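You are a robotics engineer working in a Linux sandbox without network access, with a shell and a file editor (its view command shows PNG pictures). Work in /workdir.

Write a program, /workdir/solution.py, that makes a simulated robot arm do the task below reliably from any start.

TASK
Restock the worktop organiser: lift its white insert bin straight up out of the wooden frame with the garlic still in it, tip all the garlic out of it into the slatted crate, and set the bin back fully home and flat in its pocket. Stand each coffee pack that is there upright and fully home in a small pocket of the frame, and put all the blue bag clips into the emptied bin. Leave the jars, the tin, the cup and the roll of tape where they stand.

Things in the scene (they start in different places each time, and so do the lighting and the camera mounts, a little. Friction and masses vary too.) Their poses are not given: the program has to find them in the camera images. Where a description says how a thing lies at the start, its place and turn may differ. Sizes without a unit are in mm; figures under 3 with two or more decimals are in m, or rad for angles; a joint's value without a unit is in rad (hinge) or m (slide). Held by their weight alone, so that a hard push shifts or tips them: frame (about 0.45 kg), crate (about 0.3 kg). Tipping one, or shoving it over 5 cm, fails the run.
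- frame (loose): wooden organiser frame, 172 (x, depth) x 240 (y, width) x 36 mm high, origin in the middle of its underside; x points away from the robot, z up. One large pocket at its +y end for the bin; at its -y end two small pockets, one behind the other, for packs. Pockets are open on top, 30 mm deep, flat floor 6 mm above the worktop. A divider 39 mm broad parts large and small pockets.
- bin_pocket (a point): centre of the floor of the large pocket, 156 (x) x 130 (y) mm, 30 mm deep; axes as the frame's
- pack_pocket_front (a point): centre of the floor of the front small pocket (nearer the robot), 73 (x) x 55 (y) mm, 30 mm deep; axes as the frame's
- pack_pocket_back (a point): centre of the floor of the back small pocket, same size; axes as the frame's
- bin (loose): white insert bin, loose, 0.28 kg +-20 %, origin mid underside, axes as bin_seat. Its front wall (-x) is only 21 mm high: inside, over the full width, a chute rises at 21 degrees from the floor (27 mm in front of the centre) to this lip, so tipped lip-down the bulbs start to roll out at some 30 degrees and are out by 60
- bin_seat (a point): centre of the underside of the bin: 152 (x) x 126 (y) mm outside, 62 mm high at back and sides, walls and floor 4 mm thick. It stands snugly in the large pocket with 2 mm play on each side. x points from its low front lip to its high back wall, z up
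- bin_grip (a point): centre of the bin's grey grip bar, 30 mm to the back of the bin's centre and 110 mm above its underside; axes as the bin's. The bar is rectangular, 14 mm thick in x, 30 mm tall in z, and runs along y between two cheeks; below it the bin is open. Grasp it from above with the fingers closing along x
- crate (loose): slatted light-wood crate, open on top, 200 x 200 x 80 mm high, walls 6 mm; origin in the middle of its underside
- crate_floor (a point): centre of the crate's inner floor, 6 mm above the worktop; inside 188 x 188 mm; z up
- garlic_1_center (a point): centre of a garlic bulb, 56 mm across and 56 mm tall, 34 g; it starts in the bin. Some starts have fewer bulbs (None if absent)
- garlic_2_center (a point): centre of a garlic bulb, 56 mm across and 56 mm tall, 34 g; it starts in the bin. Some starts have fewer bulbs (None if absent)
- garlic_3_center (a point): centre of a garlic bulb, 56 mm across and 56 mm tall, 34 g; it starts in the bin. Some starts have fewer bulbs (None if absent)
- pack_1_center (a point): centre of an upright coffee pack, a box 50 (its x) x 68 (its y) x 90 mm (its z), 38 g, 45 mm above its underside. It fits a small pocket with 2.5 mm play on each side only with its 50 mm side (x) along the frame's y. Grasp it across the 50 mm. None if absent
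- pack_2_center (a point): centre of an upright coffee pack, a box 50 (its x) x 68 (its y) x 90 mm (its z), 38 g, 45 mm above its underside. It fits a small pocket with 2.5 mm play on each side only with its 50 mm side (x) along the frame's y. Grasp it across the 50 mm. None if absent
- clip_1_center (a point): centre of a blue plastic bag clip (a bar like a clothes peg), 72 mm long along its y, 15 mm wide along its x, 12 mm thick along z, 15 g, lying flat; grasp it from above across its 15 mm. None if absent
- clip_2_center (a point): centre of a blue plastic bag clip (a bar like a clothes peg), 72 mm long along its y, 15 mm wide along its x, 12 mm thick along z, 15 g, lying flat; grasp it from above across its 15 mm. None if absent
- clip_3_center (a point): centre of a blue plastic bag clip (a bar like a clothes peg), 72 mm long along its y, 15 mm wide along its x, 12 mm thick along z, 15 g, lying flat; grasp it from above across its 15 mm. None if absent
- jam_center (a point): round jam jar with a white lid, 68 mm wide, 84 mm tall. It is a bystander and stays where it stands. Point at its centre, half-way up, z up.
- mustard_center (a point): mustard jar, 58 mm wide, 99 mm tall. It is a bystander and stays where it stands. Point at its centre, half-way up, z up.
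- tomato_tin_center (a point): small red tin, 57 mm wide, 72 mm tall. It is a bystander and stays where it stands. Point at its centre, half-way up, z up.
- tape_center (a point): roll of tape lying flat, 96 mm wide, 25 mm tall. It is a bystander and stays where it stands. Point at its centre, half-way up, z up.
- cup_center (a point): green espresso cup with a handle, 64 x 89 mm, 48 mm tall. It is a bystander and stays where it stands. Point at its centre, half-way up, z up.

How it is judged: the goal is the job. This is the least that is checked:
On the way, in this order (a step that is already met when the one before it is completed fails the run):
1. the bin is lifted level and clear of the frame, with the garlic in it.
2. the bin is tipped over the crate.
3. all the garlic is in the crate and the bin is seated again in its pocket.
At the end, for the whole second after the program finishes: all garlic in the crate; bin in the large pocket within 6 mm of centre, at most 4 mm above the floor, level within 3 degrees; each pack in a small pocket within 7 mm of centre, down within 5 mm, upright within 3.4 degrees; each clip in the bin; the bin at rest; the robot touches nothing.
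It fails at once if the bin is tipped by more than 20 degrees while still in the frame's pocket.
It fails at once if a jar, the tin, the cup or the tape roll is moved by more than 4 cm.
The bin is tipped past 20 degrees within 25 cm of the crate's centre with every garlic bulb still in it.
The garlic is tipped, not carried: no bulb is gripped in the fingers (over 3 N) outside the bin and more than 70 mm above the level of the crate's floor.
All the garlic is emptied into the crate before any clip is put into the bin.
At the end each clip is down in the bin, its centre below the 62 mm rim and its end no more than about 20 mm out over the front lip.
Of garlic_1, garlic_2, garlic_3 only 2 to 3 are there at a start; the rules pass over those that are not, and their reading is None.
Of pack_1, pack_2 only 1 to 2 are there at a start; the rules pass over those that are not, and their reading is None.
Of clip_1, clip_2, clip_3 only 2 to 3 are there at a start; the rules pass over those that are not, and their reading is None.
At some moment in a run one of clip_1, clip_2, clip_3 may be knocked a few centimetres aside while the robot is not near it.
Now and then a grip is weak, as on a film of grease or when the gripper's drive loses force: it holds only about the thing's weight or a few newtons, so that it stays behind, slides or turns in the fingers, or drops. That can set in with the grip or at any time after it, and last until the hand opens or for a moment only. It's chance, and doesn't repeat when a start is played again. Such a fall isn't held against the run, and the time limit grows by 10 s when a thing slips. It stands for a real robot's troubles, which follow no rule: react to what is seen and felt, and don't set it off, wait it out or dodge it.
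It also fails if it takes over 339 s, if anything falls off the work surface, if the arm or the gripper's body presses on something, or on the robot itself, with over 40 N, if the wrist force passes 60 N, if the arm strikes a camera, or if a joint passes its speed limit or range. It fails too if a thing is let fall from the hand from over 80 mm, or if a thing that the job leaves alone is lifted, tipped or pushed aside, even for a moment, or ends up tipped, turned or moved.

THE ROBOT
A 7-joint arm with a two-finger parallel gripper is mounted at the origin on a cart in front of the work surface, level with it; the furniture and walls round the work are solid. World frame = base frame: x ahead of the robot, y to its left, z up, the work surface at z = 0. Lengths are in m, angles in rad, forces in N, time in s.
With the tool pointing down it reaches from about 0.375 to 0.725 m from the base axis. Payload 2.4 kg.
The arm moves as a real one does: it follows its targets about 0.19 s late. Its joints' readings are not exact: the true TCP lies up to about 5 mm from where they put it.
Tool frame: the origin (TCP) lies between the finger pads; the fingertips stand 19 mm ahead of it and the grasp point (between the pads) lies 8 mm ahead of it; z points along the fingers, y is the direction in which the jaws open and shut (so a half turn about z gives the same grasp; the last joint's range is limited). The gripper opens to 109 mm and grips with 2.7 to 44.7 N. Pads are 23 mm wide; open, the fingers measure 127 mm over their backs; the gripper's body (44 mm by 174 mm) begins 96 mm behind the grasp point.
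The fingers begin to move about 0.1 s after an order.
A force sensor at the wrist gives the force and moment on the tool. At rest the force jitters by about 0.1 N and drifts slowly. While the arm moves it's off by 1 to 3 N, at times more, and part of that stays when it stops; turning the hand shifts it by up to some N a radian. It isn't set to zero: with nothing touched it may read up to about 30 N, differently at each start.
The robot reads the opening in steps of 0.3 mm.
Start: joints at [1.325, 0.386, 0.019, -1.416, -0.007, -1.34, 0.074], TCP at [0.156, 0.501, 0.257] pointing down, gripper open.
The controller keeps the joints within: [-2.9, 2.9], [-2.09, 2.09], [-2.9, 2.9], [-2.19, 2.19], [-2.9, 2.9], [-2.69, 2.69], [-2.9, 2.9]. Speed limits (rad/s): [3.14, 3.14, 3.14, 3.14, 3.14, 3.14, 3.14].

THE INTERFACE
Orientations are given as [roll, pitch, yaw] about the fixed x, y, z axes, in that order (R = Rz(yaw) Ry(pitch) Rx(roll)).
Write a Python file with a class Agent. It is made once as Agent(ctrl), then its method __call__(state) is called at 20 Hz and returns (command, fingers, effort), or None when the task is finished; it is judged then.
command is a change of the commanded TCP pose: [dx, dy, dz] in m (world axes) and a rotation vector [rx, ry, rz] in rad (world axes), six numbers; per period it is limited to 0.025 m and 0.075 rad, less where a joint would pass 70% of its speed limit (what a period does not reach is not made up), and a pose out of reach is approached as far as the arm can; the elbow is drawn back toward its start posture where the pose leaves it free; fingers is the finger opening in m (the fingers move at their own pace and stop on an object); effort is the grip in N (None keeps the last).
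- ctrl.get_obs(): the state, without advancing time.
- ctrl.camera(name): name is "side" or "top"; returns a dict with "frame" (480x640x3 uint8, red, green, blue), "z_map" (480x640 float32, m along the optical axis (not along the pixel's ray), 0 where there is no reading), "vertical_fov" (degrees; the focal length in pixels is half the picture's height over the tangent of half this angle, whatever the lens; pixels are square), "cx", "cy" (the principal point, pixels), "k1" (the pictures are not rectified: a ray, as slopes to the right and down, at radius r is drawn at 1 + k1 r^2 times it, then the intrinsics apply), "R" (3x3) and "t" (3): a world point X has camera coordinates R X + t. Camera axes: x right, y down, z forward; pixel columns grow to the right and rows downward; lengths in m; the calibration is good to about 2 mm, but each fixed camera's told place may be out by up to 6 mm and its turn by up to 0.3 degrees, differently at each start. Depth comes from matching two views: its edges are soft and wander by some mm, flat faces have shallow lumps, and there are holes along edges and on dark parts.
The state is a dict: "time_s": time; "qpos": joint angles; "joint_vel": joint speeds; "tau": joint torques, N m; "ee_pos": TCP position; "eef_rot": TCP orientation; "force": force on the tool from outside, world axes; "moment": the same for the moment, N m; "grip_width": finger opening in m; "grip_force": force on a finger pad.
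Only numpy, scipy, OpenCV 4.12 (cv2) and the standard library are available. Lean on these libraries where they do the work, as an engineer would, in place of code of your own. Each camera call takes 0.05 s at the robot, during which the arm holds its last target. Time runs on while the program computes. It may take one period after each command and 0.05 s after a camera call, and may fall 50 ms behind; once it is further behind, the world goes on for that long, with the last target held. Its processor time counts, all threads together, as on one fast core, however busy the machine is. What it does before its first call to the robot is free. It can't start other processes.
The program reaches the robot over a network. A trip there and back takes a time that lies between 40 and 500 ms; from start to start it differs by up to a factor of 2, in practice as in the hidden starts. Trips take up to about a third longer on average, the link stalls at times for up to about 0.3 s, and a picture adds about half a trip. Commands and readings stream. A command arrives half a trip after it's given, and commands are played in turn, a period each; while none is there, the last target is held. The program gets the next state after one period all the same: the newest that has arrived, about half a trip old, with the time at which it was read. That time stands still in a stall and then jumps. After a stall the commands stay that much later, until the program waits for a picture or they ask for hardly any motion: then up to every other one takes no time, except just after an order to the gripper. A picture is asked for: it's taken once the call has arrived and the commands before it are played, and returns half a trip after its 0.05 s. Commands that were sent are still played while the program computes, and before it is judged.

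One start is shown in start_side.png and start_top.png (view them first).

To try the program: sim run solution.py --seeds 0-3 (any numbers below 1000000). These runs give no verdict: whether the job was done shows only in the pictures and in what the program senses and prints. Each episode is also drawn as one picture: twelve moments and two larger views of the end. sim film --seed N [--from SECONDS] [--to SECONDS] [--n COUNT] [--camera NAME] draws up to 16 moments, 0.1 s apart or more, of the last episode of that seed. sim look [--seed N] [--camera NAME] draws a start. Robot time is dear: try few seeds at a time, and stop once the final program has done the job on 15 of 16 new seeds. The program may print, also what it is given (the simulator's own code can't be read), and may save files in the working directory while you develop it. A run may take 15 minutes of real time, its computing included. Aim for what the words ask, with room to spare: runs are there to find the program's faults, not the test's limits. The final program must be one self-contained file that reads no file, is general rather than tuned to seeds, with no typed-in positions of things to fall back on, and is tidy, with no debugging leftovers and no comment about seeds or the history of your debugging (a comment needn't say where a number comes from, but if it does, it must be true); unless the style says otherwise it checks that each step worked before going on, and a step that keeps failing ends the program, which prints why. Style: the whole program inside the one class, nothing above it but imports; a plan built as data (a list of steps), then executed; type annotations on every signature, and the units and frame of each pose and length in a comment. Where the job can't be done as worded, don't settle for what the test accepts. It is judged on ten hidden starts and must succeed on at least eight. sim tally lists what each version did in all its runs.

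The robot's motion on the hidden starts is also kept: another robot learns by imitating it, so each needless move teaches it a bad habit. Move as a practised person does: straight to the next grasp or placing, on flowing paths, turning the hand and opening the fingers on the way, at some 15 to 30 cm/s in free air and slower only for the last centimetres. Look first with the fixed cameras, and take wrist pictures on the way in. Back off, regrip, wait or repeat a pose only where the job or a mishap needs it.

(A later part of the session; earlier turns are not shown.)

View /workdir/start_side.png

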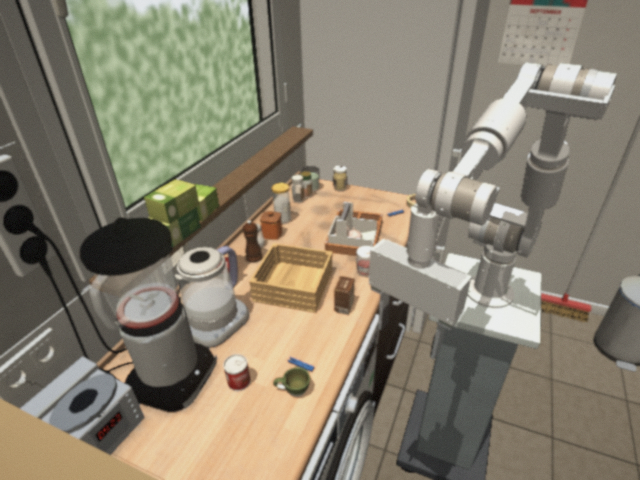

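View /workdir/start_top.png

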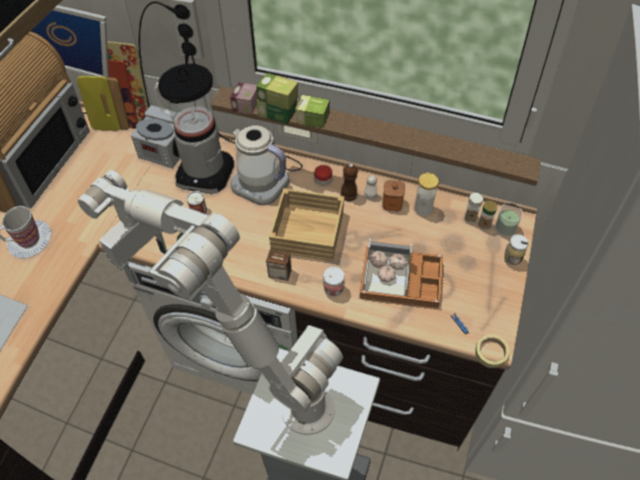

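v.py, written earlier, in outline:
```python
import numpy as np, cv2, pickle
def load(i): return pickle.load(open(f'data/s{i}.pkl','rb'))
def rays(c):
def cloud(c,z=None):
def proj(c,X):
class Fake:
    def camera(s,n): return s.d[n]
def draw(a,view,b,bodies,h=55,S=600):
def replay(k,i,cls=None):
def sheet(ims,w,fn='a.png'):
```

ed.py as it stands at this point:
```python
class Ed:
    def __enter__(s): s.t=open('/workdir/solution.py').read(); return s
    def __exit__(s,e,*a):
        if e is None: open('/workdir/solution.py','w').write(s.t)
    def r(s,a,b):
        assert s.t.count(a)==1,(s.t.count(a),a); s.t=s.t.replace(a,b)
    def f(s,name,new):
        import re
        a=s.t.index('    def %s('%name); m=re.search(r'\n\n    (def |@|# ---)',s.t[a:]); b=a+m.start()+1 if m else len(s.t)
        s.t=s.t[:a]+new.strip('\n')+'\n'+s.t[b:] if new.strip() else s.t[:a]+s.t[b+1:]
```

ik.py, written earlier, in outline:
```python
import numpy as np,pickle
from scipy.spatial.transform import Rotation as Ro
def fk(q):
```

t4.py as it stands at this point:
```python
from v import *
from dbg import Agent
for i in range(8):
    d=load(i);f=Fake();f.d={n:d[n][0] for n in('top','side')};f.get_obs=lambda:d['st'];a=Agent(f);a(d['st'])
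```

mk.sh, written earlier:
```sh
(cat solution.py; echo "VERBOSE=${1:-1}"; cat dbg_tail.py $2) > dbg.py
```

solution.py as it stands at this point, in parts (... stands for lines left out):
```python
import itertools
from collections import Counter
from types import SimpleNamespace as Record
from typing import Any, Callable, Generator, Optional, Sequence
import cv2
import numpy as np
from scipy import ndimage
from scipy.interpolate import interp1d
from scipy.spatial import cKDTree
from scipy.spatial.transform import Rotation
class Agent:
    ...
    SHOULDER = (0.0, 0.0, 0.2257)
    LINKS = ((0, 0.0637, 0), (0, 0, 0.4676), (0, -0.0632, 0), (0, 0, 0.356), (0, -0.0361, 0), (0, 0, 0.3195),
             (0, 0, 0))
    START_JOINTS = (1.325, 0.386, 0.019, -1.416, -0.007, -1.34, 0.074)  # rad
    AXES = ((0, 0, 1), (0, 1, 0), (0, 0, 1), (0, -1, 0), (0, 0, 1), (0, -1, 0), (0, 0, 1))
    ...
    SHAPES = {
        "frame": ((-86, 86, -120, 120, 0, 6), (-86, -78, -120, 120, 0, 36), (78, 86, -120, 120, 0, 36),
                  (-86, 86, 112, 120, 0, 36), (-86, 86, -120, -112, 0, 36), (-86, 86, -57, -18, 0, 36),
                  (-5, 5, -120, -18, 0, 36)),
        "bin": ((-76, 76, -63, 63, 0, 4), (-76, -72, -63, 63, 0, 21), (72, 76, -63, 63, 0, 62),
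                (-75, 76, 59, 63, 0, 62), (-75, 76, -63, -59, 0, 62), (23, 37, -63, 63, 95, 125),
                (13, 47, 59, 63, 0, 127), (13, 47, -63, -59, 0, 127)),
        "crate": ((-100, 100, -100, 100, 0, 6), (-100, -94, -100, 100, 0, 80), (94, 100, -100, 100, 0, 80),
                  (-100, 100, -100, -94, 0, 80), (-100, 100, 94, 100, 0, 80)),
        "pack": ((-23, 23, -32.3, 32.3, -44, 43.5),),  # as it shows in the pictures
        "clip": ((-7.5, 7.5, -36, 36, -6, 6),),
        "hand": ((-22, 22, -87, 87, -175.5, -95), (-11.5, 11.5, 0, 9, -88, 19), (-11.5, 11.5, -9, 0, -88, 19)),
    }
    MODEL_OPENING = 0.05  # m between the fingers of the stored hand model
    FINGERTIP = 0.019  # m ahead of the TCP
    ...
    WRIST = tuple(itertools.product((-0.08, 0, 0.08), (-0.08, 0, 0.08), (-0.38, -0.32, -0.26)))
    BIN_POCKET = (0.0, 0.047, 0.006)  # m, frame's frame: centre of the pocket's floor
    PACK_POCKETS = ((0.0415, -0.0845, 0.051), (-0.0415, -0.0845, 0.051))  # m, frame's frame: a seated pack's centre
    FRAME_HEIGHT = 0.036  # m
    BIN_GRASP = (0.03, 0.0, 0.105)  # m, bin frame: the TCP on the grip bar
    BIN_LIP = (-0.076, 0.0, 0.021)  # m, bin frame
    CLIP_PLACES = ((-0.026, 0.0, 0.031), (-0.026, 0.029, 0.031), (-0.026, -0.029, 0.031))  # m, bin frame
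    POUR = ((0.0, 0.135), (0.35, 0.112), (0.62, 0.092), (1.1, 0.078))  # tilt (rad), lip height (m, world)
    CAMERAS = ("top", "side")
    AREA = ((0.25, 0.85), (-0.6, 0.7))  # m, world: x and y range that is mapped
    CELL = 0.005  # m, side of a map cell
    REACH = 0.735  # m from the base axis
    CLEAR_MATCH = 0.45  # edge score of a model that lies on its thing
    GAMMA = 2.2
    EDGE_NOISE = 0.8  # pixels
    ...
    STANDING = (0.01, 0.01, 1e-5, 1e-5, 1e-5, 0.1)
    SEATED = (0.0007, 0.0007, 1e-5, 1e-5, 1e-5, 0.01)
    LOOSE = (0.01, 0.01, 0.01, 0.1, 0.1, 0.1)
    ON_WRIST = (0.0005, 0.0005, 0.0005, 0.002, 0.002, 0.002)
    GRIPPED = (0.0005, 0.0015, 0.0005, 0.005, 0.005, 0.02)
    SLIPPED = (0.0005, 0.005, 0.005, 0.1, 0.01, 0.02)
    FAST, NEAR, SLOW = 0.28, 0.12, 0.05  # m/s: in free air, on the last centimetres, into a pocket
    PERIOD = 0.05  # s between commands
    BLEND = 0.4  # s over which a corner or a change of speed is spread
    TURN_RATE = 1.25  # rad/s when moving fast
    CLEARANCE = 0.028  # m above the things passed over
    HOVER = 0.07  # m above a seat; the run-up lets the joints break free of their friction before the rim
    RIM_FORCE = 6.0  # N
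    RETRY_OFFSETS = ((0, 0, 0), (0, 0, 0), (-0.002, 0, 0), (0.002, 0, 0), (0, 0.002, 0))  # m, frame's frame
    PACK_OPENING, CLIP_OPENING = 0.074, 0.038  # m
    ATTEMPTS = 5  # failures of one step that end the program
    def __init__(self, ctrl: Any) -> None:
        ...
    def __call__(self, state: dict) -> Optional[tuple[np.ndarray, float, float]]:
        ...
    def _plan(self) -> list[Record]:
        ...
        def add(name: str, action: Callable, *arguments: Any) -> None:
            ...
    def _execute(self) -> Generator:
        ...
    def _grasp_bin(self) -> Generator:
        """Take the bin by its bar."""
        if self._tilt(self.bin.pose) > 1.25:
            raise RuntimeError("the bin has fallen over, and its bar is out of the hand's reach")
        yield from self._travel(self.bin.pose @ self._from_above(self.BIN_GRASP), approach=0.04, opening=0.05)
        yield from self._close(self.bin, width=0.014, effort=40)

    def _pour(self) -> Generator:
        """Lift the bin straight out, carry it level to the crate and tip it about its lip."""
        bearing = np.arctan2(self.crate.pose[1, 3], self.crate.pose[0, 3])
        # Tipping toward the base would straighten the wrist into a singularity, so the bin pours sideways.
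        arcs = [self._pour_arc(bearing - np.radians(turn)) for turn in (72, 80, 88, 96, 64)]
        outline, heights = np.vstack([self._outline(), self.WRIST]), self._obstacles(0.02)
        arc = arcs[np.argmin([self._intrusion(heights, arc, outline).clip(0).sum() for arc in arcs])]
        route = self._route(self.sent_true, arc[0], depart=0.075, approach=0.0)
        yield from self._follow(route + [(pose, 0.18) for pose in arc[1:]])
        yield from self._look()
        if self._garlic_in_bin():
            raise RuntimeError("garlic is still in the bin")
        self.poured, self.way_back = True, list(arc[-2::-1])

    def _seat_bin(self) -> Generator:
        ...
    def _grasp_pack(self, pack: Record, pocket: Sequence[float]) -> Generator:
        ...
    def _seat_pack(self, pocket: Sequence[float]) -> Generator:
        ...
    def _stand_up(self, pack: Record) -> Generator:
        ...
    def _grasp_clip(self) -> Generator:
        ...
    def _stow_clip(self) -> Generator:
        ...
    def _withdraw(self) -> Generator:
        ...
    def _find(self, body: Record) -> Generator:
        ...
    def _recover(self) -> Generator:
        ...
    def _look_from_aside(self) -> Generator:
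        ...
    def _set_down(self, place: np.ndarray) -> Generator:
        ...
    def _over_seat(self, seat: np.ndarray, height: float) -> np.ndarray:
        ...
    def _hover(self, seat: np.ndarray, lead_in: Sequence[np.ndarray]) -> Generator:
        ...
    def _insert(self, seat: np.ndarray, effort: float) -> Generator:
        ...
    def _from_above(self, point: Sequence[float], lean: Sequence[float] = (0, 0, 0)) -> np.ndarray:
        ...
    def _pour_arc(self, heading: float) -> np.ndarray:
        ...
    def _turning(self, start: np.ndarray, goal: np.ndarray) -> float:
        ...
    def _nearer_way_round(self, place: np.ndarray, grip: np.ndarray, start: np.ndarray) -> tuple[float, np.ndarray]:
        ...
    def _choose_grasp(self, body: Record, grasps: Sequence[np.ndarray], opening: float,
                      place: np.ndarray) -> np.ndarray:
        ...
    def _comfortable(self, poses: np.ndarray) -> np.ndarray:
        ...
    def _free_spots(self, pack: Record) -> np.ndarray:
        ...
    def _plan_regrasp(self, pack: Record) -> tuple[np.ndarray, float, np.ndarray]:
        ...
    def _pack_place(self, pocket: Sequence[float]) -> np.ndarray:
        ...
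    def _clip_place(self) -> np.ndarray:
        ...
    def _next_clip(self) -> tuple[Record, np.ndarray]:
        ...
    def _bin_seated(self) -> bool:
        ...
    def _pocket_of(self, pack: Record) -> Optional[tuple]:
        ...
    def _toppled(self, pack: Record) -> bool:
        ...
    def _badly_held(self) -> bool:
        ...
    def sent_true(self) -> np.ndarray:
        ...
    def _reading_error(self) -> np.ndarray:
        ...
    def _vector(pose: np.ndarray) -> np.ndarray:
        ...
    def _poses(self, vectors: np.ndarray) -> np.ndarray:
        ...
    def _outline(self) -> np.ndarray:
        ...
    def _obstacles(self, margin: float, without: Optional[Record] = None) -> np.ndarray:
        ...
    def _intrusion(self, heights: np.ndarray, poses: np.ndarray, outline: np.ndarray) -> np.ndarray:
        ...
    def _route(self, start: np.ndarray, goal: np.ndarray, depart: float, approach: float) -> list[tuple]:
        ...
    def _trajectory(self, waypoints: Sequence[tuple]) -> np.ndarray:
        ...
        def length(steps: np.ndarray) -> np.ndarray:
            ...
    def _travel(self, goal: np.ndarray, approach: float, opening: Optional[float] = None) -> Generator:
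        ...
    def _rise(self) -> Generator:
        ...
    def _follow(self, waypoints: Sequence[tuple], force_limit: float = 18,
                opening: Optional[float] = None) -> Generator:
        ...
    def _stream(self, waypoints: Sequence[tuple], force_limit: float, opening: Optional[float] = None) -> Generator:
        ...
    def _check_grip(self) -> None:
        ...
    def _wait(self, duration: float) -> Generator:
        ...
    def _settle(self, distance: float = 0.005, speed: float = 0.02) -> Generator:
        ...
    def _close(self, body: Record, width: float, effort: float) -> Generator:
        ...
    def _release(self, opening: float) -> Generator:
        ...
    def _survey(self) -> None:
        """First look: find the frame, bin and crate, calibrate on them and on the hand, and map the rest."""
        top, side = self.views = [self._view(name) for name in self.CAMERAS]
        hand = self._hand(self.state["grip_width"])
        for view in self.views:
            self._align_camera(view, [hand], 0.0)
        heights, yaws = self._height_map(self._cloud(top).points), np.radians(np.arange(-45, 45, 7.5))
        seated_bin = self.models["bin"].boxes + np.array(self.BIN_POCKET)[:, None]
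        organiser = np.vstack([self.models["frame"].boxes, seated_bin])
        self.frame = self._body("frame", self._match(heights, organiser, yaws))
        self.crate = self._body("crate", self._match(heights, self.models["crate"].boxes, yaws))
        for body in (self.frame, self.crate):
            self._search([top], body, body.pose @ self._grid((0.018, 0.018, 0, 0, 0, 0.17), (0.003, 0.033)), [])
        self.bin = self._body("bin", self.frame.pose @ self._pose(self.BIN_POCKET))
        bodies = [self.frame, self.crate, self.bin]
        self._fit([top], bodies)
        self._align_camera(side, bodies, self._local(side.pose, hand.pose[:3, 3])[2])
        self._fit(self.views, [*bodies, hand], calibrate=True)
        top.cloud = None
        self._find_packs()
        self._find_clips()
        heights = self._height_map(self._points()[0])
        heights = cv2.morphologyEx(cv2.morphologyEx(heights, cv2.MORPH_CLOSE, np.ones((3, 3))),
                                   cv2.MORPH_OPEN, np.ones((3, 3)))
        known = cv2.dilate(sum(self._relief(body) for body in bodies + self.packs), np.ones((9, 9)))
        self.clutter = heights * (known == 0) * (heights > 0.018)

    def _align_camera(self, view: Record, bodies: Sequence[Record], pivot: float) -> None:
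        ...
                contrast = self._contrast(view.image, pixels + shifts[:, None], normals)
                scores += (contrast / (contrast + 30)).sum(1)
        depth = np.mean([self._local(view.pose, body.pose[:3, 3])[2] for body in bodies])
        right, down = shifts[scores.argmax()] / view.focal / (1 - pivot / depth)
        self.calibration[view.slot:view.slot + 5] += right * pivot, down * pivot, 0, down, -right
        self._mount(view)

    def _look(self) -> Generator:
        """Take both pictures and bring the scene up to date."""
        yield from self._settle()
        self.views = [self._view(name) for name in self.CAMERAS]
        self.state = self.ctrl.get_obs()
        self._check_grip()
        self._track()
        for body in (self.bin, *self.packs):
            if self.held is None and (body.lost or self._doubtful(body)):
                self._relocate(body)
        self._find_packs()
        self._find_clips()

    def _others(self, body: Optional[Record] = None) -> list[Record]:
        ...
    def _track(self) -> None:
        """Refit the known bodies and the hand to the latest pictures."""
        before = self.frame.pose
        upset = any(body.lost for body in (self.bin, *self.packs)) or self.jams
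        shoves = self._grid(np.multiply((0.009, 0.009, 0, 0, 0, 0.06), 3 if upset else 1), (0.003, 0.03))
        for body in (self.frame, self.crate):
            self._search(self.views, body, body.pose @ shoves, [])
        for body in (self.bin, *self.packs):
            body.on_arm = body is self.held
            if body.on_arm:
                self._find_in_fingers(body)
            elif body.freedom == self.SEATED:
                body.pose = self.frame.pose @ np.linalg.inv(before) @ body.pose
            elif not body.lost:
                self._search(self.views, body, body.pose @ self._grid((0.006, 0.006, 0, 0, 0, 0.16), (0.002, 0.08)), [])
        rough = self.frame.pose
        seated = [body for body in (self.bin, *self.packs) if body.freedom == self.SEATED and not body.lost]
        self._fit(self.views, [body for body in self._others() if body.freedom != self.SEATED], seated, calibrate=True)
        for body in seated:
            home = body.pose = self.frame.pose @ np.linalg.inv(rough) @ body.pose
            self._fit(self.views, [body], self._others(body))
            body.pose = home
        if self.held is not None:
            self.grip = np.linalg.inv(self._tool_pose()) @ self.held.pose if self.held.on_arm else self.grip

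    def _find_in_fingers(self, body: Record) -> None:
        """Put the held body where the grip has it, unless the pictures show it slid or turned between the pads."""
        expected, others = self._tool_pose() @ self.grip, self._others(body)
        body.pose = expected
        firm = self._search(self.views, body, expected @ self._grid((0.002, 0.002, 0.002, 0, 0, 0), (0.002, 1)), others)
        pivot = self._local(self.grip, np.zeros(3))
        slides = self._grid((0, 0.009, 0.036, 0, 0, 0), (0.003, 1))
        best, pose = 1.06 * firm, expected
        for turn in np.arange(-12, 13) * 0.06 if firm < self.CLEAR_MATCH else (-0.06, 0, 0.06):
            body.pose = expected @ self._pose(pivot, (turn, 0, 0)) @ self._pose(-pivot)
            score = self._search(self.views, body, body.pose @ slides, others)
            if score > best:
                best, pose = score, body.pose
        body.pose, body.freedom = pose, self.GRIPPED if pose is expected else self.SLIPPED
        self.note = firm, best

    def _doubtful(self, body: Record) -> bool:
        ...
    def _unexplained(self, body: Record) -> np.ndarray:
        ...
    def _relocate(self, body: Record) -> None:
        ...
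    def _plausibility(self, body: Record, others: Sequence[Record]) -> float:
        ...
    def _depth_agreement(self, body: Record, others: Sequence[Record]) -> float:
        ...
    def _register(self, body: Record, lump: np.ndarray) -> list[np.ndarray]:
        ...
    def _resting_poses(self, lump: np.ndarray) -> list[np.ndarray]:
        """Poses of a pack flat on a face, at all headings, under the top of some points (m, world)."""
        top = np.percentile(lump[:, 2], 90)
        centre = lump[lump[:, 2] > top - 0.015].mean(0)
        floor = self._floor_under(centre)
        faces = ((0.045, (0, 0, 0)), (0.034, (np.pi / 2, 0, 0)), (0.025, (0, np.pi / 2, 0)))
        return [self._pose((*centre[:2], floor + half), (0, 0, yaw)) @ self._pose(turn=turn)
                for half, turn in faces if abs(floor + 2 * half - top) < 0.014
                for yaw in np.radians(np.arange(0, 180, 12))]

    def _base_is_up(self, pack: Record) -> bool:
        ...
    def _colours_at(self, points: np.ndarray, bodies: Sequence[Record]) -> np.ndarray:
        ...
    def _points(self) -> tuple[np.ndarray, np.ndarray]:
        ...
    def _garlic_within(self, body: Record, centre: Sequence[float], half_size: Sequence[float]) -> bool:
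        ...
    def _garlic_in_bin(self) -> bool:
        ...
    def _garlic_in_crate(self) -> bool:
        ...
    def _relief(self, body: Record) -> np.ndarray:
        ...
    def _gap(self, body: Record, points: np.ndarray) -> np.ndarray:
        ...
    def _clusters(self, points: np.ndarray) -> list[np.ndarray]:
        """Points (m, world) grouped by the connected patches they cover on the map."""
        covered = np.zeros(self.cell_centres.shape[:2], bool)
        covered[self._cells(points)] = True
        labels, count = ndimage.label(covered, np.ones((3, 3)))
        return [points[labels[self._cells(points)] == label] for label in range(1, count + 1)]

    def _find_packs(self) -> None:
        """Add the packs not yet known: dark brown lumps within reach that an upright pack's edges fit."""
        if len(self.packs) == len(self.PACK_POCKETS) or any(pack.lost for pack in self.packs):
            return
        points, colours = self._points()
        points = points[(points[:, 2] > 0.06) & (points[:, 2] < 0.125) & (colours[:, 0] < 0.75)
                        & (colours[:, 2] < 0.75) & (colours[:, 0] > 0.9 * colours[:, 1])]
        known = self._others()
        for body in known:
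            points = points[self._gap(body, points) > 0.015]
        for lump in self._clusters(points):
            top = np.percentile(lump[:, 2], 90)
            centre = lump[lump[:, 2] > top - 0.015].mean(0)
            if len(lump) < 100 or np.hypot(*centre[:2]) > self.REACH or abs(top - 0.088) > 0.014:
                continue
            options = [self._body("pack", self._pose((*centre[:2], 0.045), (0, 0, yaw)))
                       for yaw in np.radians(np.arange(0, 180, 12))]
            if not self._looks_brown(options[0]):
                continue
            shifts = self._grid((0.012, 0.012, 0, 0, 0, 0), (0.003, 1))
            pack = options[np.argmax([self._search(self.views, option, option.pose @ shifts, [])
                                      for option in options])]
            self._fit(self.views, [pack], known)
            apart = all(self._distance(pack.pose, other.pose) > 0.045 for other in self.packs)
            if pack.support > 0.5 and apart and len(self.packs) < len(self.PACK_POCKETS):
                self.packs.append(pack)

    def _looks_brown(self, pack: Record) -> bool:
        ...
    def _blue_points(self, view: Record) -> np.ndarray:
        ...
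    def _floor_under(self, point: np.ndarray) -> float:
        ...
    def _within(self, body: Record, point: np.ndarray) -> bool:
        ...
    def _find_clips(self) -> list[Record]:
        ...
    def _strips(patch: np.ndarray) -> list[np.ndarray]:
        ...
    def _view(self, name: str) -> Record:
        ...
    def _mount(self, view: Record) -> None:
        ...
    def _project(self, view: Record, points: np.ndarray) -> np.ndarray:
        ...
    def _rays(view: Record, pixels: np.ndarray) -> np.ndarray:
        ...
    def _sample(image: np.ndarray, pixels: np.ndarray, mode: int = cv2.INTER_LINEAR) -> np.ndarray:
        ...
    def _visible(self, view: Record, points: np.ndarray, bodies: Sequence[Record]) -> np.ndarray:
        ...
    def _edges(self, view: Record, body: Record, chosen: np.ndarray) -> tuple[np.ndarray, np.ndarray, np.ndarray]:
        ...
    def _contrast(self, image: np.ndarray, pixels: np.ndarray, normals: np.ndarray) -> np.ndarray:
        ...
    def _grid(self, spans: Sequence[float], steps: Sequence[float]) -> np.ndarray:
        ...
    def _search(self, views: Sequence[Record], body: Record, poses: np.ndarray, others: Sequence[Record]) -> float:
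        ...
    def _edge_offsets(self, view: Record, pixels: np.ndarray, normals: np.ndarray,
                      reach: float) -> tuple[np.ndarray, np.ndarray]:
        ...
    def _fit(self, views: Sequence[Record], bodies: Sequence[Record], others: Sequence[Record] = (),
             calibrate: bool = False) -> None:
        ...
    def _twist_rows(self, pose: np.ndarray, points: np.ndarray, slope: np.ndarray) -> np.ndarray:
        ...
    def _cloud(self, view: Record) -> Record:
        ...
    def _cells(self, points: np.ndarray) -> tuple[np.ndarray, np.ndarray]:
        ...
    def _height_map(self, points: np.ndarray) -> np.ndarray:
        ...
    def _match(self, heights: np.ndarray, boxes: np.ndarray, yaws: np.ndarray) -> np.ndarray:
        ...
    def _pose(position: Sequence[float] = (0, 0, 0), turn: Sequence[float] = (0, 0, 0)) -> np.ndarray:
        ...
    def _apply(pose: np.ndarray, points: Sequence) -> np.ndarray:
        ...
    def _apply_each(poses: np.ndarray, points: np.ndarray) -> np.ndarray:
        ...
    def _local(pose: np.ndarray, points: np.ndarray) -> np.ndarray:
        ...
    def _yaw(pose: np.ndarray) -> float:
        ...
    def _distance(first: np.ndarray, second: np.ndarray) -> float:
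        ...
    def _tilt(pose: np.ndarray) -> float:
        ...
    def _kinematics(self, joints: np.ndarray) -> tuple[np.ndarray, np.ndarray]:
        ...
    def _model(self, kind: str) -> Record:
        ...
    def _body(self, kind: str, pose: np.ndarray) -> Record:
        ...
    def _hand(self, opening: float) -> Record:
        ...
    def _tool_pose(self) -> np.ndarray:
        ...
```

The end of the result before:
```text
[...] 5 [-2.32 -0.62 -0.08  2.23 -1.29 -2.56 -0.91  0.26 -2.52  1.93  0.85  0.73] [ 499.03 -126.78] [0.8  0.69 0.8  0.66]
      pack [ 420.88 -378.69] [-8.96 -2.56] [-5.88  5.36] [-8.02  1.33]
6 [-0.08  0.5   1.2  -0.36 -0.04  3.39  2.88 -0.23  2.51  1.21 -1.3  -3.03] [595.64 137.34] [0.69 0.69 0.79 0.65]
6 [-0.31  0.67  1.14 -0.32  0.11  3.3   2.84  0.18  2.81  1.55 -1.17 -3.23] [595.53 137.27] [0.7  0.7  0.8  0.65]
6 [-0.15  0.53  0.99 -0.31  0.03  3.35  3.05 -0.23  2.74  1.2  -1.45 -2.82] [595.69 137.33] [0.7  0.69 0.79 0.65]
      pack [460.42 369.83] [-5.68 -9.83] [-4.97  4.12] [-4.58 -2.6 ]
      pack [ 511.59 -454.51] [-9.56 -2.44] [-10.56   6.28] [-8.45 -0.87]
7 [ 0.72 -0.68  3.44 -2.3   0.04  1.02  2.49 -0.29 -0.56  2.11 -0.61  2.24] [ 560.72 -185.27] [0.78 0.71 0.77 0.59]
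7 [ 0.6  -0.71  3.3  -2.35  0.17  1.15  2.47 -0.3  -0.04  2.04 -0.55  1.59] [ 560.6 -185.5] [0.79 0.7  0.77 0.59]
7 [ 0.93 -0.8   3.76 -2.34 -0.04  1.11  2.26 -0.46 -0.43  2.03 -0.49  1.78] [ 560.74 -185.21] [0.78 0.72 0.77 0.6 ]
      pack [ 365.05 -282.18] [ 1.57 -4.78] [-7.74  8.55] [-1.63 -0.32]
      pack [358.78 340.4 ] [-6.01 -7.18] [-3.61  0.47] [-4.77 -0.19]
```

```bash
cd /workdir; python3 - <<'E'
from v import *
from solution import Agent
trace(52522,4.3,5.6)
log,shots,_=pickle.load(open('data/run_52522.pkl','rb'))
f=Fake();f.d={x[0]:dict(x[1],z_map=x[1]['z_map'].astype(np.float32)) for x in shots[:2]};a=Agent(f);a.state=shots[0][2];a._survey()
ims=[draw(a,v,b,a._others(),h,500) for v in a.views for b,h in((a.frame,48),(a._others()[-1],70))]
for i in range(2):
    a=replay(52522,i);list(a._look());B=a._others()
    ims+=[draw(a,v,b,B,h,500) for v in a.views for b,h in((a.frame,48),(B[-1],60))]
sheet(ims,4)
E
```

View /workdir/a.png

```text
4.33 [535.3 -42.6 110.5] [535.1 -42.7 110.4] [0.1 0.6 0.1] [-0.01 -0.03  0.07] 30.6 0.0 0.0 40
4.38 [536.  -42.5 110.4] [535.1 -42.7 110.4] [2.8 1.  0.6] [ 0.03 -0.42  0.06] 23.2 0.7 0.0 40
4.43 [536.6 -42.1 110.4] [535.1 -42.7 110.4] [3.2 0.7 1.5] [ 0.07 -0.53  0.09] 16.1 1.0 0.0 40
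4.46 [536.1 -42.  110.3] [535.1 -42.7 110.4] [-0.1  0.2  6.9] [-0.01 -0.21  0.33] 13.8 40.0 0.0 40
4.53 [536.  -41.9 110.3] [535.1 -42.7 110.4] [ 0.3 -0.4  5.4] [-0.1  -0.11  0.18] 13.8 40.0 0.0 40
4.58 [536.  -41.9 110.3] [535.1 -42.7 110.6] [ 0.3 -0.1  6.7] [-0.04 -0.1   0.19] 13.8 40.0 0.0 40
4.64 [536.  -42.  110.3] [535.2 -42.7 111.8] [0.1 0.2 6.7] [ 0.03 -0.09  0.22] 13.8 40.0 0.0 40
4.68 [536.  -41.9 110.3] [535.2 -42.7 114.9] [0.3 0.3 6.4] [-0.03 -0.1   0.22] 13.8 40.0 0.0 40
4.73 [536.  -42.  110.3] [535.2 -42.7 120.6] [ 0.2 -0.2  6.3] [-0.04 -0.12  0.21] 13.8 40.0 0.0 40
4.78 [536.  -41.9 110.3] [535.2 -42.7 128.9] [0.3 0.2 6.5] [-0.02 -0.14  0.21] 13.8 40.0 0.0 40
4.82 [536.  -41.9 110.3] [535.2 -42.7 139.8] [0.5 0.3 5.9] [-0.04 -0.15  0.23] 13.8 40.0 0.0 40
4.88 [536.  -42.  110.3] [535.3 -42.7 152.6] [ 0.7 -0.1  3.5] [-0.08 -0.21  0.22] 13.8 40.0 0.0 40
4.92 [536.  -42.  110.3] [535.3 -42.7 166.4] [ 2.2 -0.7 -2.5] [-0.16 -0.49  0.22] 13.8 40.0 0.0 40
4.97 [534.9 -41.6 110.8] [535.4 -42.4 179.5] [ 2.1 -0.7 -4.8] [ 0.04 -0.62  0.17] 13.8 40.0 0.0 40
5.03 [532.3 -41.2 114.5] [535.8 -41.5 191. ] [-0.1  0.2 -4.8] [ 0.08 -0.2   0.11] 13.8 40.0 0.0 40
5.08 [531.8 -41.2 120.6] [536.4 -39.7 200.2] [-0.5  1.4 -5.1] [ 0.04 -0.12  0.07] 13.8 40.0 0.0 40
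5.13 [532.1 -41.2 129.1] [537.3 -36.9 206.7] [ 1.1  0.5 -4.4] [ 0.   -0.1   0.06] 13.8 39.9 0.0 40
5.17 [532.4 -41.4 137.5] [538.5 -33.1 210.7] [ 0.  -0.5 -4.4] [ 0.   -0.11  0.05] 13.8 39.9 0.0 40
5.23 [532.9 -41.5 150.8] [540.  -28.6 212.5] [ 0.8  2.1 -4.8] [-0.   -0.1   0.06] 13.8 39.9 0.0 40
5.28 [533.3 -41.5 162.6] [541.6 -23.6 213.1] [-0.4 -0.5 -4.5] [-0.01 -0.1   0.07] 13.8 39.9 0.0 40
5.34 [533.9 -41.5 176. ] [543.3 -18.4 213.4] [-0.6 -0.8 -3.3] [-0.02 -0.09  0.06] 13.8 39.9 0.0 40
5.38 [534.3 -41.4 182.8] [545.  -13.3 213.6] [-0.2 -0.2 -4.6] [-0.05 -0.08  0.06] 13.8 39.9 0.0 40
5.43 [535.1 -40.8 192.8] [546.7  -8.2 213.8] [ 0.5 -1.4 -4.2] [-0.23 -0.08  0.06] 13.8 39.9 0.0 40
5.47 [535.8 -38.9 198.4] [548.4  -3.  214.1] [ 0.  -0.4 -3. ] [-0.08 -0.07  0.05] 13.8 39.9 0.0 40
5.54 [537.3 -34.1 204.3] [550.    2.1 214.3] [ 1.6 -0.3 -2.6] [-0.07 -0.08  0.05] 13.8 39.9 0.0 40
5.58 [538.3 -30.4 207.2] [551.7   7.2 214.6] [ 0.7  0.5 -4.2] [-0.02 -0.07  0.02] 13.8 39.9 0.0 40
```

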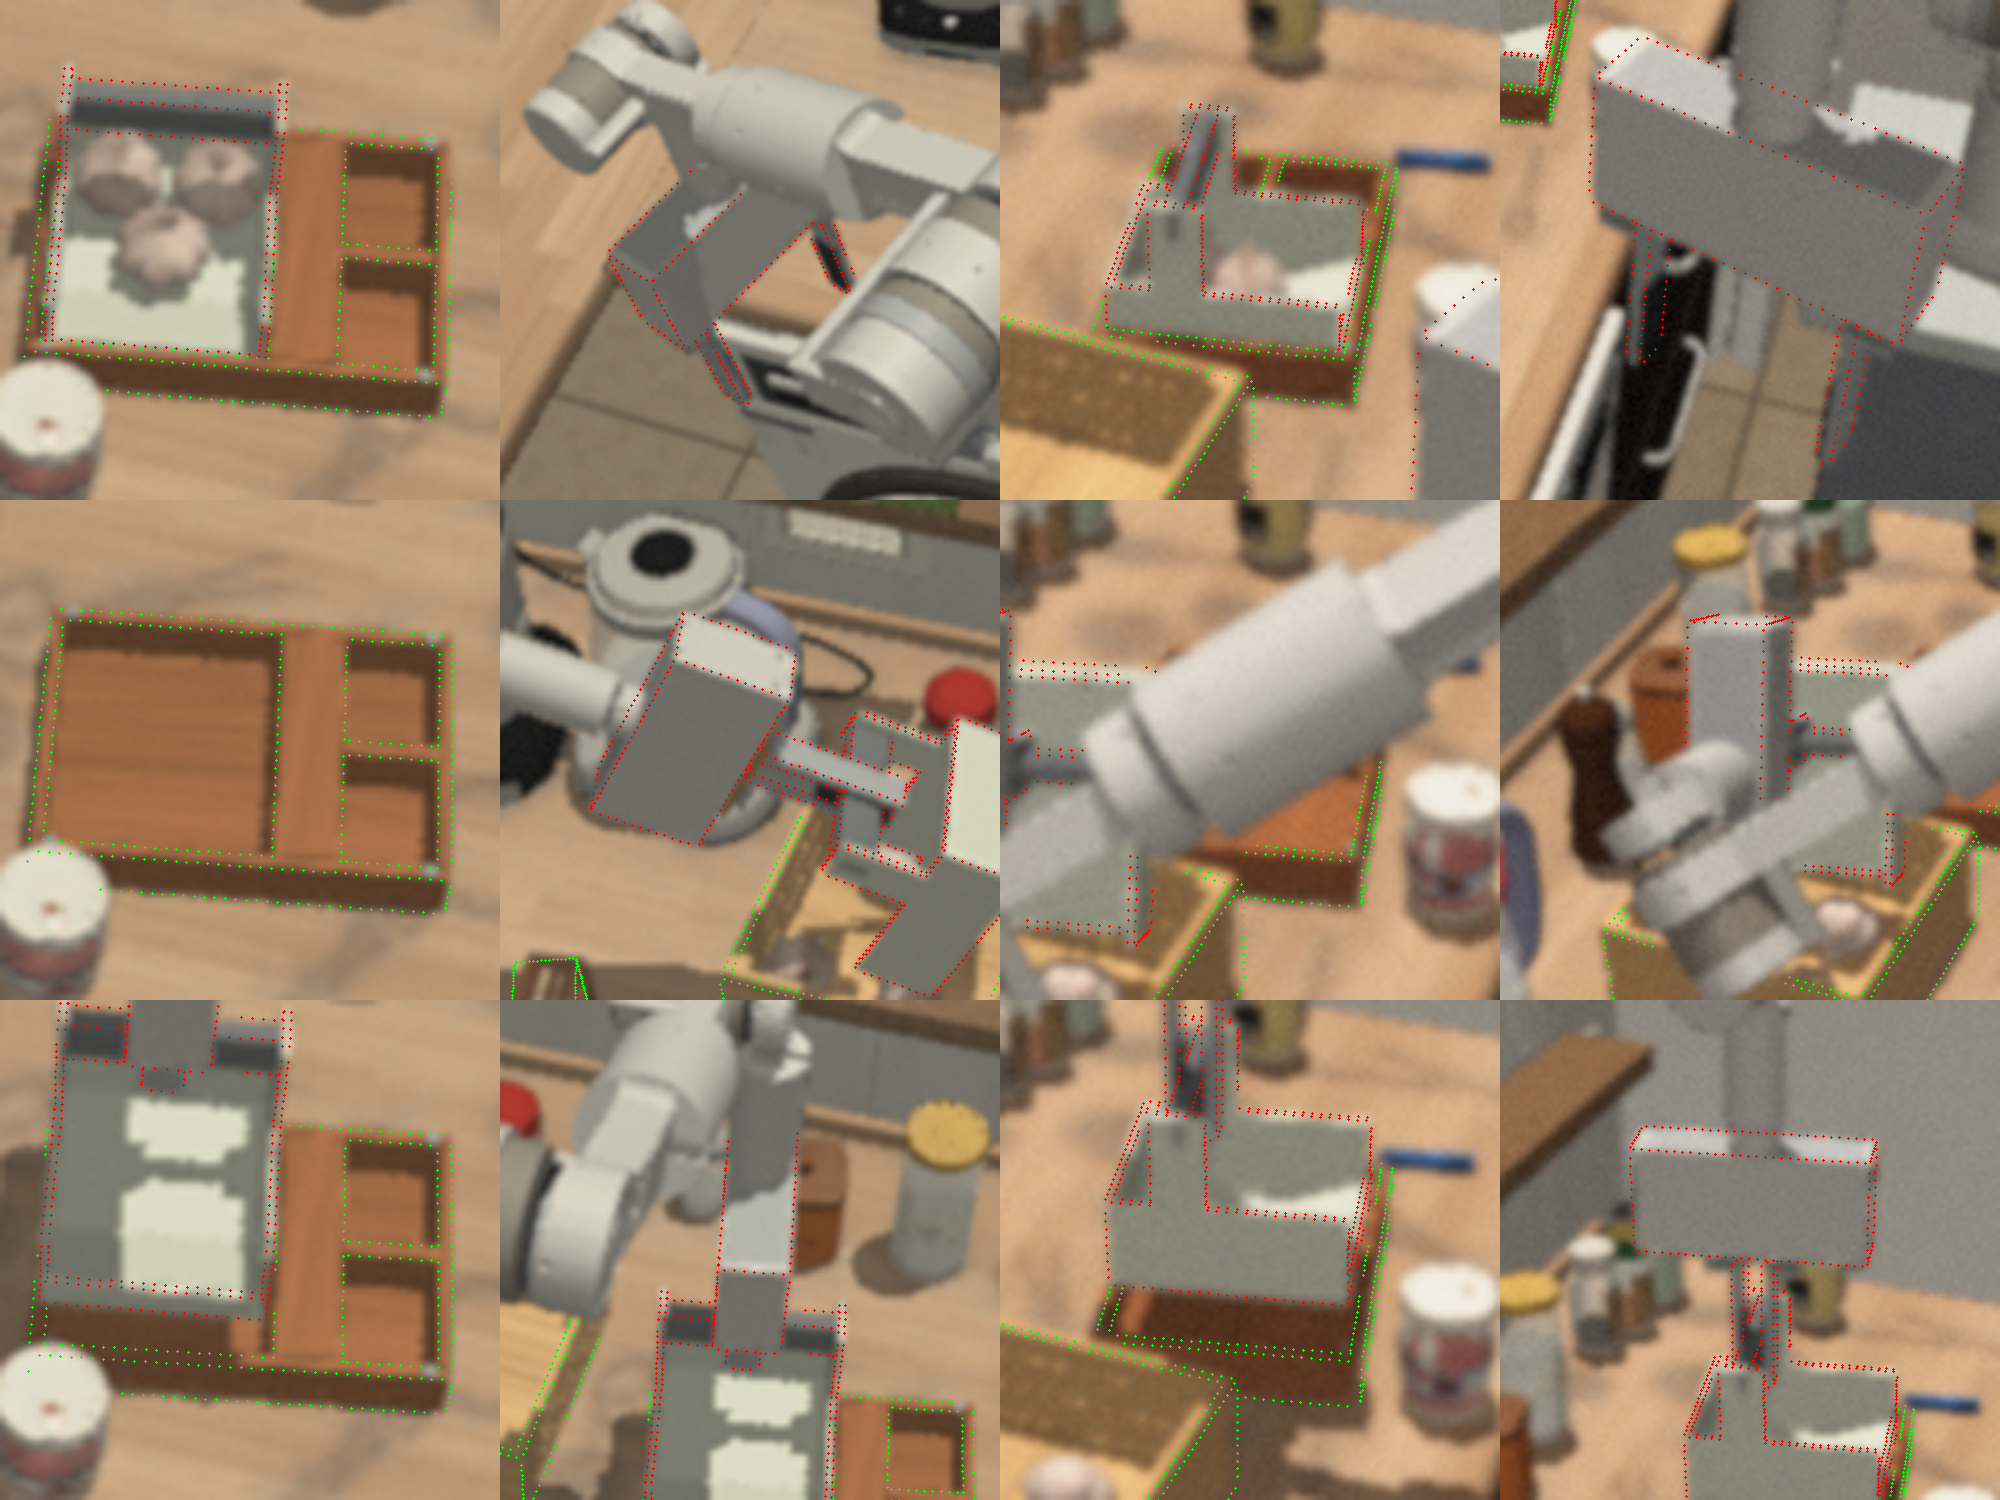

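```bash
cd /workdir; python3 - <<'E'
from ed import Ed
with Ed() as e:
    e.r('''        yield from self._travel(self.bin.pose @ self._from_above(self.BIN_GRASP), approach=0.04, opening=0.05)
''','''        grasp = self._from_above(self.BIN_GRASP)
        yield from self._travel(self.bin.pose @ grasp @ self._pose((0, 0, -0.05)), approach=0.0, opening=0.05)
        yield from self._look(question=False)
        yield from self._follow([(self.bin.pose @ grasp, self.NEAR)])
''')
    e.r('"""Take the bin by its bar."""','"""Take the bin by its bar, after a look that sees hand and bar together."""')
    e.r('''    def _look(self) -> Generator:
        """Take both pictures and bring the scene up to date."""''','''    def _look(self, question: bool = True) -> Generator:
        """Take both pictures and update the scene; with an empty hand, question where each thing is believed to be."""''')
    e.r("if self.held is None and (body.lost","if question and self.held is None and (body.lost")
    e.r('''        route = self._route(self.sent_true, arc[0], depart=0.075, approach=0.0)
        yield from self._follow(route +''','''        out = self._pose((0, 0, 0.03)) @ self.sent_true
        route = self._route(out, arc[0], depart=0.05, approach=0.0)
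        yield from self._follow([(out, self.NEAR)] + route +''')
    e.r('''        shoves = self._grid(np.multiply((0.009, 0.009, 0, 0, 0, 0.06), 3 if upset else 1), (0.003, 0.03))
        for body in (self.frame, self.crate):
            self._search(self.views, body, body.pose @ shoves, [])
''','''        for body in (self.frame, self.crate):
            self._catch_up(body, *((0.027, 0.18) if upset else (0.006, 0.03)), 0.03)
''')
    e.r('''                self._search(self.views, body, body.pose @ self._grid((0.006, 0.006, 0, 0, 0, 0.16), (0.002, 0.08)), [])
''','''                self._catch_up(body, 0.006, 0.16, 0.08)
''')
    e.r('''    def _find_in_fingers(''','''    def _catch_up(self, body: Record, shift: float, turn: float, turn_step: float) -> None:
        """Move a standing body by up to a shift (m) and a turn (rad) if it fits the pictures clearly better there."""
        pose, others = body.pose, self._others(body)
        here = self._search(self.views, body, pose @ self._grid((0.001, 0.001, 0, 0, 0, 0), (0.001, 1)), others)
        moves = self._grid((shift, shift, 0, 0, 0, turn), (0.003, turn_step))
        if self._search(self.views, body, pose @ moves, others) < 1.06 * here:
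            body.pose = pose

    def _find_in_fingers(''')
    e.r(" if self.held.on_arm else self.grip","")
    e.t=e.t.replace('''        top = np.percentile(lump[:, 2], 90)
        centre = lump[lump[:, 2] > top - 0.015].mean(0)
        floor''','''        centre = self._summit(lump)
        floor''').replace("2 * half - top)","2 * half - centre[2])")
    e.r('''            top = np.percentile(lump[:, 2], 90)
            centre = lump[lump[:, 2] > top - 0.015].mean(0)
            if len(lump) < 100 or np.hypot(*centre[:2]) > self.REACH or abs(top - 0.088) > 0.014:
''','''            if len(lump) < 100:
                continue
            centre = self._summit(lump)
            if np.hypot(*centre[:2]) > self.REACH or abs(centre[2] - 0.088) > 0.014:
''')
    e.r("shifts = self._grid((0.012, 0.012, 0, 0, 0, 0), (0.003, 1))","shifts = self._grid((0.006, 0.006, 0, 0, 0, 0), (0.002, 1))")
    e.r('''    def _find_packs(''','''    def _summit(self, lump: np.ndarray) -> np.ndarray:
        """Centre (m, world) of the flat top of a lump of points; depth misses a strip along its far edges."""
        top = np.percentile(lump[:, 2], 90)
        centre = self.cell_centres[self._height_map(lump) > top - 0.01].mean(0)
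        away = sum((centre - view.pose[:2, 3]) / np.linalg.norm(centre - view.pose[:2, 3]) for view in self.views)
        return np.r_[centre + 0.0035 * away, top]

    def _find_packs(''')
E
cat > dry.py <<'E'
# offline dry run: ideal arm, first pictures only, looks stubbed; catches plain code errors and shows paths
from v import *
import ik,sys,time
from solution import Agent
from scipy.spatial.transform import Rotation as Ro
class D(Agent):
    def _look(s,question=True): yield from s._settle()
    def _find_clips(s):
        if s.clutter is None: return super()._find_clips()
        return s.clips
    def _garlic_in_bin(s): return False
    def _garlic_in_crate(s): return True
    def _close(s,b,width,effort):
        s.obj=width;s.ev.append('%s%.0f'%(b.kind[0],np.degrees(np.pi-s._tilt(s.sent))));yield from super()._close(b,width,effort)
for i in range(8):
    d=load(i);f=Fake();f.d={n:d[n][0] for n in('top','side')};a=D(f);a.ev=[];st=dict(d['st']);q=ik.q0;p,R,_=ik.fk(q);Q=[];C=[];T=[]
    while 1:
        t=time.process_time();r=a(st);T.append(time.process_time()-t)
        if r is None:break
        p=p+r[0][:3];R=Ro.from_rotvec(r[0][3:]).as_matrix()@R;n=ik.step(q,p,R,.07);w=r[1] or a.obj;Q.append(n);C.append(r[0])
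        st=dict(st,qpos=n,joint_vel=(n-q)*20,time_s=st['time_s']+.05,grip_width=w,grip_force=20*(r[1]==0));q=n
    C=np.array(C);print(i,round(st['time_s'],1),a.ev,np.abs(Q).max(0),np.abs(np.diff(Q,axis=0)).max()*20,np.linalg.norm(C.reshape(-1,2,3),axis=2).max(0)*20,np.sort(T)[-3:],[k.pose[:2,3]*1000 for k in a.packs][:0])
E
sh mk.sh; OMP_NUM_THREADS=1 python3 dry.py; python3 t4.py
```

```text
unused {'note'}
Done: garlic in the crate, bin seated, 1 pack(s) seated, 2 of 1 clips laid in the bin and none seen outside it.
0 30.9 ['b0', 'p0', 'c0', 'c0'] [1.32 0.96 0.76 1.76 0.59 1.42 1.04] 1.3230361198111336 [0.28 1.25] [0.01 0.01 0.26] []
Done: garlic in the crate, bin seated, 1 pack(s) seated, 2 of 2 clips laid in the bin and none seen outside it.
1 33.6 ['b0', 'p0', 'c0', 'c0'] [1.32 1.03 0.75 1.85 0.54 1.58 1.81] 1.3846820475992816 [0.28 1.25] [0.01 0.01 0.24] []
Done: garlic in the crate, bin seated, 2 pack(s) seated, 3 of 3 clips laid in the bin and none seen outside it.
2 45.3 ['b0', 'p0', 'p0', 'c0', 'c0', 'c0'] [1.36 0.97 0.9  1.89 0.75 1.36 2.  ] 1.5394805196843353 [0.28 1.25] [0.01 0.01 0.28] []
Done: garlic in the crate, bin seated, 2 pack(s) seated, 3 of 3 clips laid in the bin and none seen outside it.
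3 48.5 ['b0', 'p0', 'p0', 'c0', 'c0', 'c0'] [1.32 1.05 0.68 1.77 0.52 1.58 1.85] 1.3471081921928252 [0.28 1.25] [0.01 0.01 0.25] []
Done: garlic in the crate, bin seated, 2 pack(s) seated, 3 of 2 clips laid in the bin and none seen outside it.
4 46.3 ['b0', 'p0', 'p0', 'c0', 'c0', 'c0'] [1.32 0.97 0.79 1.94 0.58 1.48 1.96] 1.5408310047825924 [0.28 1.25] [0.01 0.01 0.26] []
Done: garlic in the crate, bin seated, 1 pack(s) seated, 3 of 2 clips laid in the bin and none seen outside it.
5 37.5 ['b0', 'p0', 'c0', 'c0', 'c0'] [1.32 0.96 0.79 1.8  0.59 1.4  2.04] 1.5213242248572034 [0.28 1.25] [0.01 0.01 0.24] []
Done: garlic in the crate, bin seated, 2 pack(s) seated, 2 of 2 clips laid in the bin and none seen outside it.
6 43.6 ['b0', 'p0', 'p0', 'c0', 'c0'] [1.32 1.01 0.74 1.94 0.57 1.61 1.78] 1.4359411620361695 [0.28 1.25] [0.01 0.01 0.25] []
Done: garlic in the crate, bin seated, 2 pack(s) seated, 3 of 3 clips laid in the bin and none seen outside it.
7 46.6 ['b0', 'p0', 'p0', 'c0', 'c0', 'c0'] [1.32 0.88 0.71 1.92 0.72 1.34 1.71] 1.6918884886802323 [0.28 1.25] [0.01 0.01 0.25] []
survey 0.57 frame[558.5 198.9  -0. ][ -0.    0.  -11.1]s0.70 crate[ 582.4 -142.1   -0. ][0.  0.  5.2]s0.77 pack[ 501.  -305.7   45. ][-0.   0.  84.3]s0.86 2 clips
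survey 0.58 frame[515.4 -96.2   0. ][ 0.   0.  10.2]s0.71 crate[548.7 196.1  -0. ][ 0.   0.  -2.3]s0.54 pack[400.2 415.9  45. ][  0.    0.  101.9]s0.70 2 clips
survey 0.68 frame[547.4 151.9  -0. ][-0.  -0.  -9.4]s0.81 crate[ 559.2 -132.1   -0. ][ -0.    0.  -10.4]s0.65 pack[ 391.4 -288.1   45. ][-0.  -0.  77.5]s0.83 pack[ 487.4 -368.8   45. ][-0.   0.   0.2]s0.88 3 clips
survey 0.63 frame[ 564.2 -187.8    0. ][-0.   0.   1.9]s0.77 crate[578.3 116.8   0. ][-0.   0.  -7.7]s0.71 pack[ 381. -339.   45.][-0.  -0.  96.1]s0.84 pack[497.5 323.1  45. ][-0.  -0.  55.8]s0.83 3 clips
survey 0.62 frame[616.  184.9   0. ][ 0.   0.  -9.7]s0.78 crate[ 552.1 -146.4   -0. ][ 0. -0. -7.]s0.74 pack[ 442.6 -406.3   45. ][ 0.   0.  94.6]s0.82 pack[448.4 258.8  45. ][-0.   0.  29.2]s0.74 3 clips
survey 0.60 frame[ 499.2 -126.9   -0. ][ 0.   0.  -4.9]s0.79 crate[536.6 188.4   0. ][ -0.    0.  -10.4]s0.69 pack[ 421.2 -378.9   45. ][ -0.   0. 165.]s0.83 3 clips
survey 0.66 frame[595.6 137.3   0. ][-0.   0.  -2.8]s0.69 crate[ 597.2 -228.5   -0. ][ 0.   0.  -3.8]s0.69 pack[460.3 370.   45. ][ 0.   0.  83.6]s0.84 pack[ 511.4 -454.4   45. ][ -0.    0.  146.1]s0.84 2 clips
survey 0.65 frame[ 560.7 -185.3    0. ][ 0. -0. -6.]s0.78 crate[490.6 117.9   0. ][-0.   0.   7.7]s0.71 pack[ 365.2 -282.1   45. ][ 0.  -0.  62.4]s0.83 pack[358.8 340.5  45. ][ 0.  -0.  24.6]s0.82 3 clips
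```

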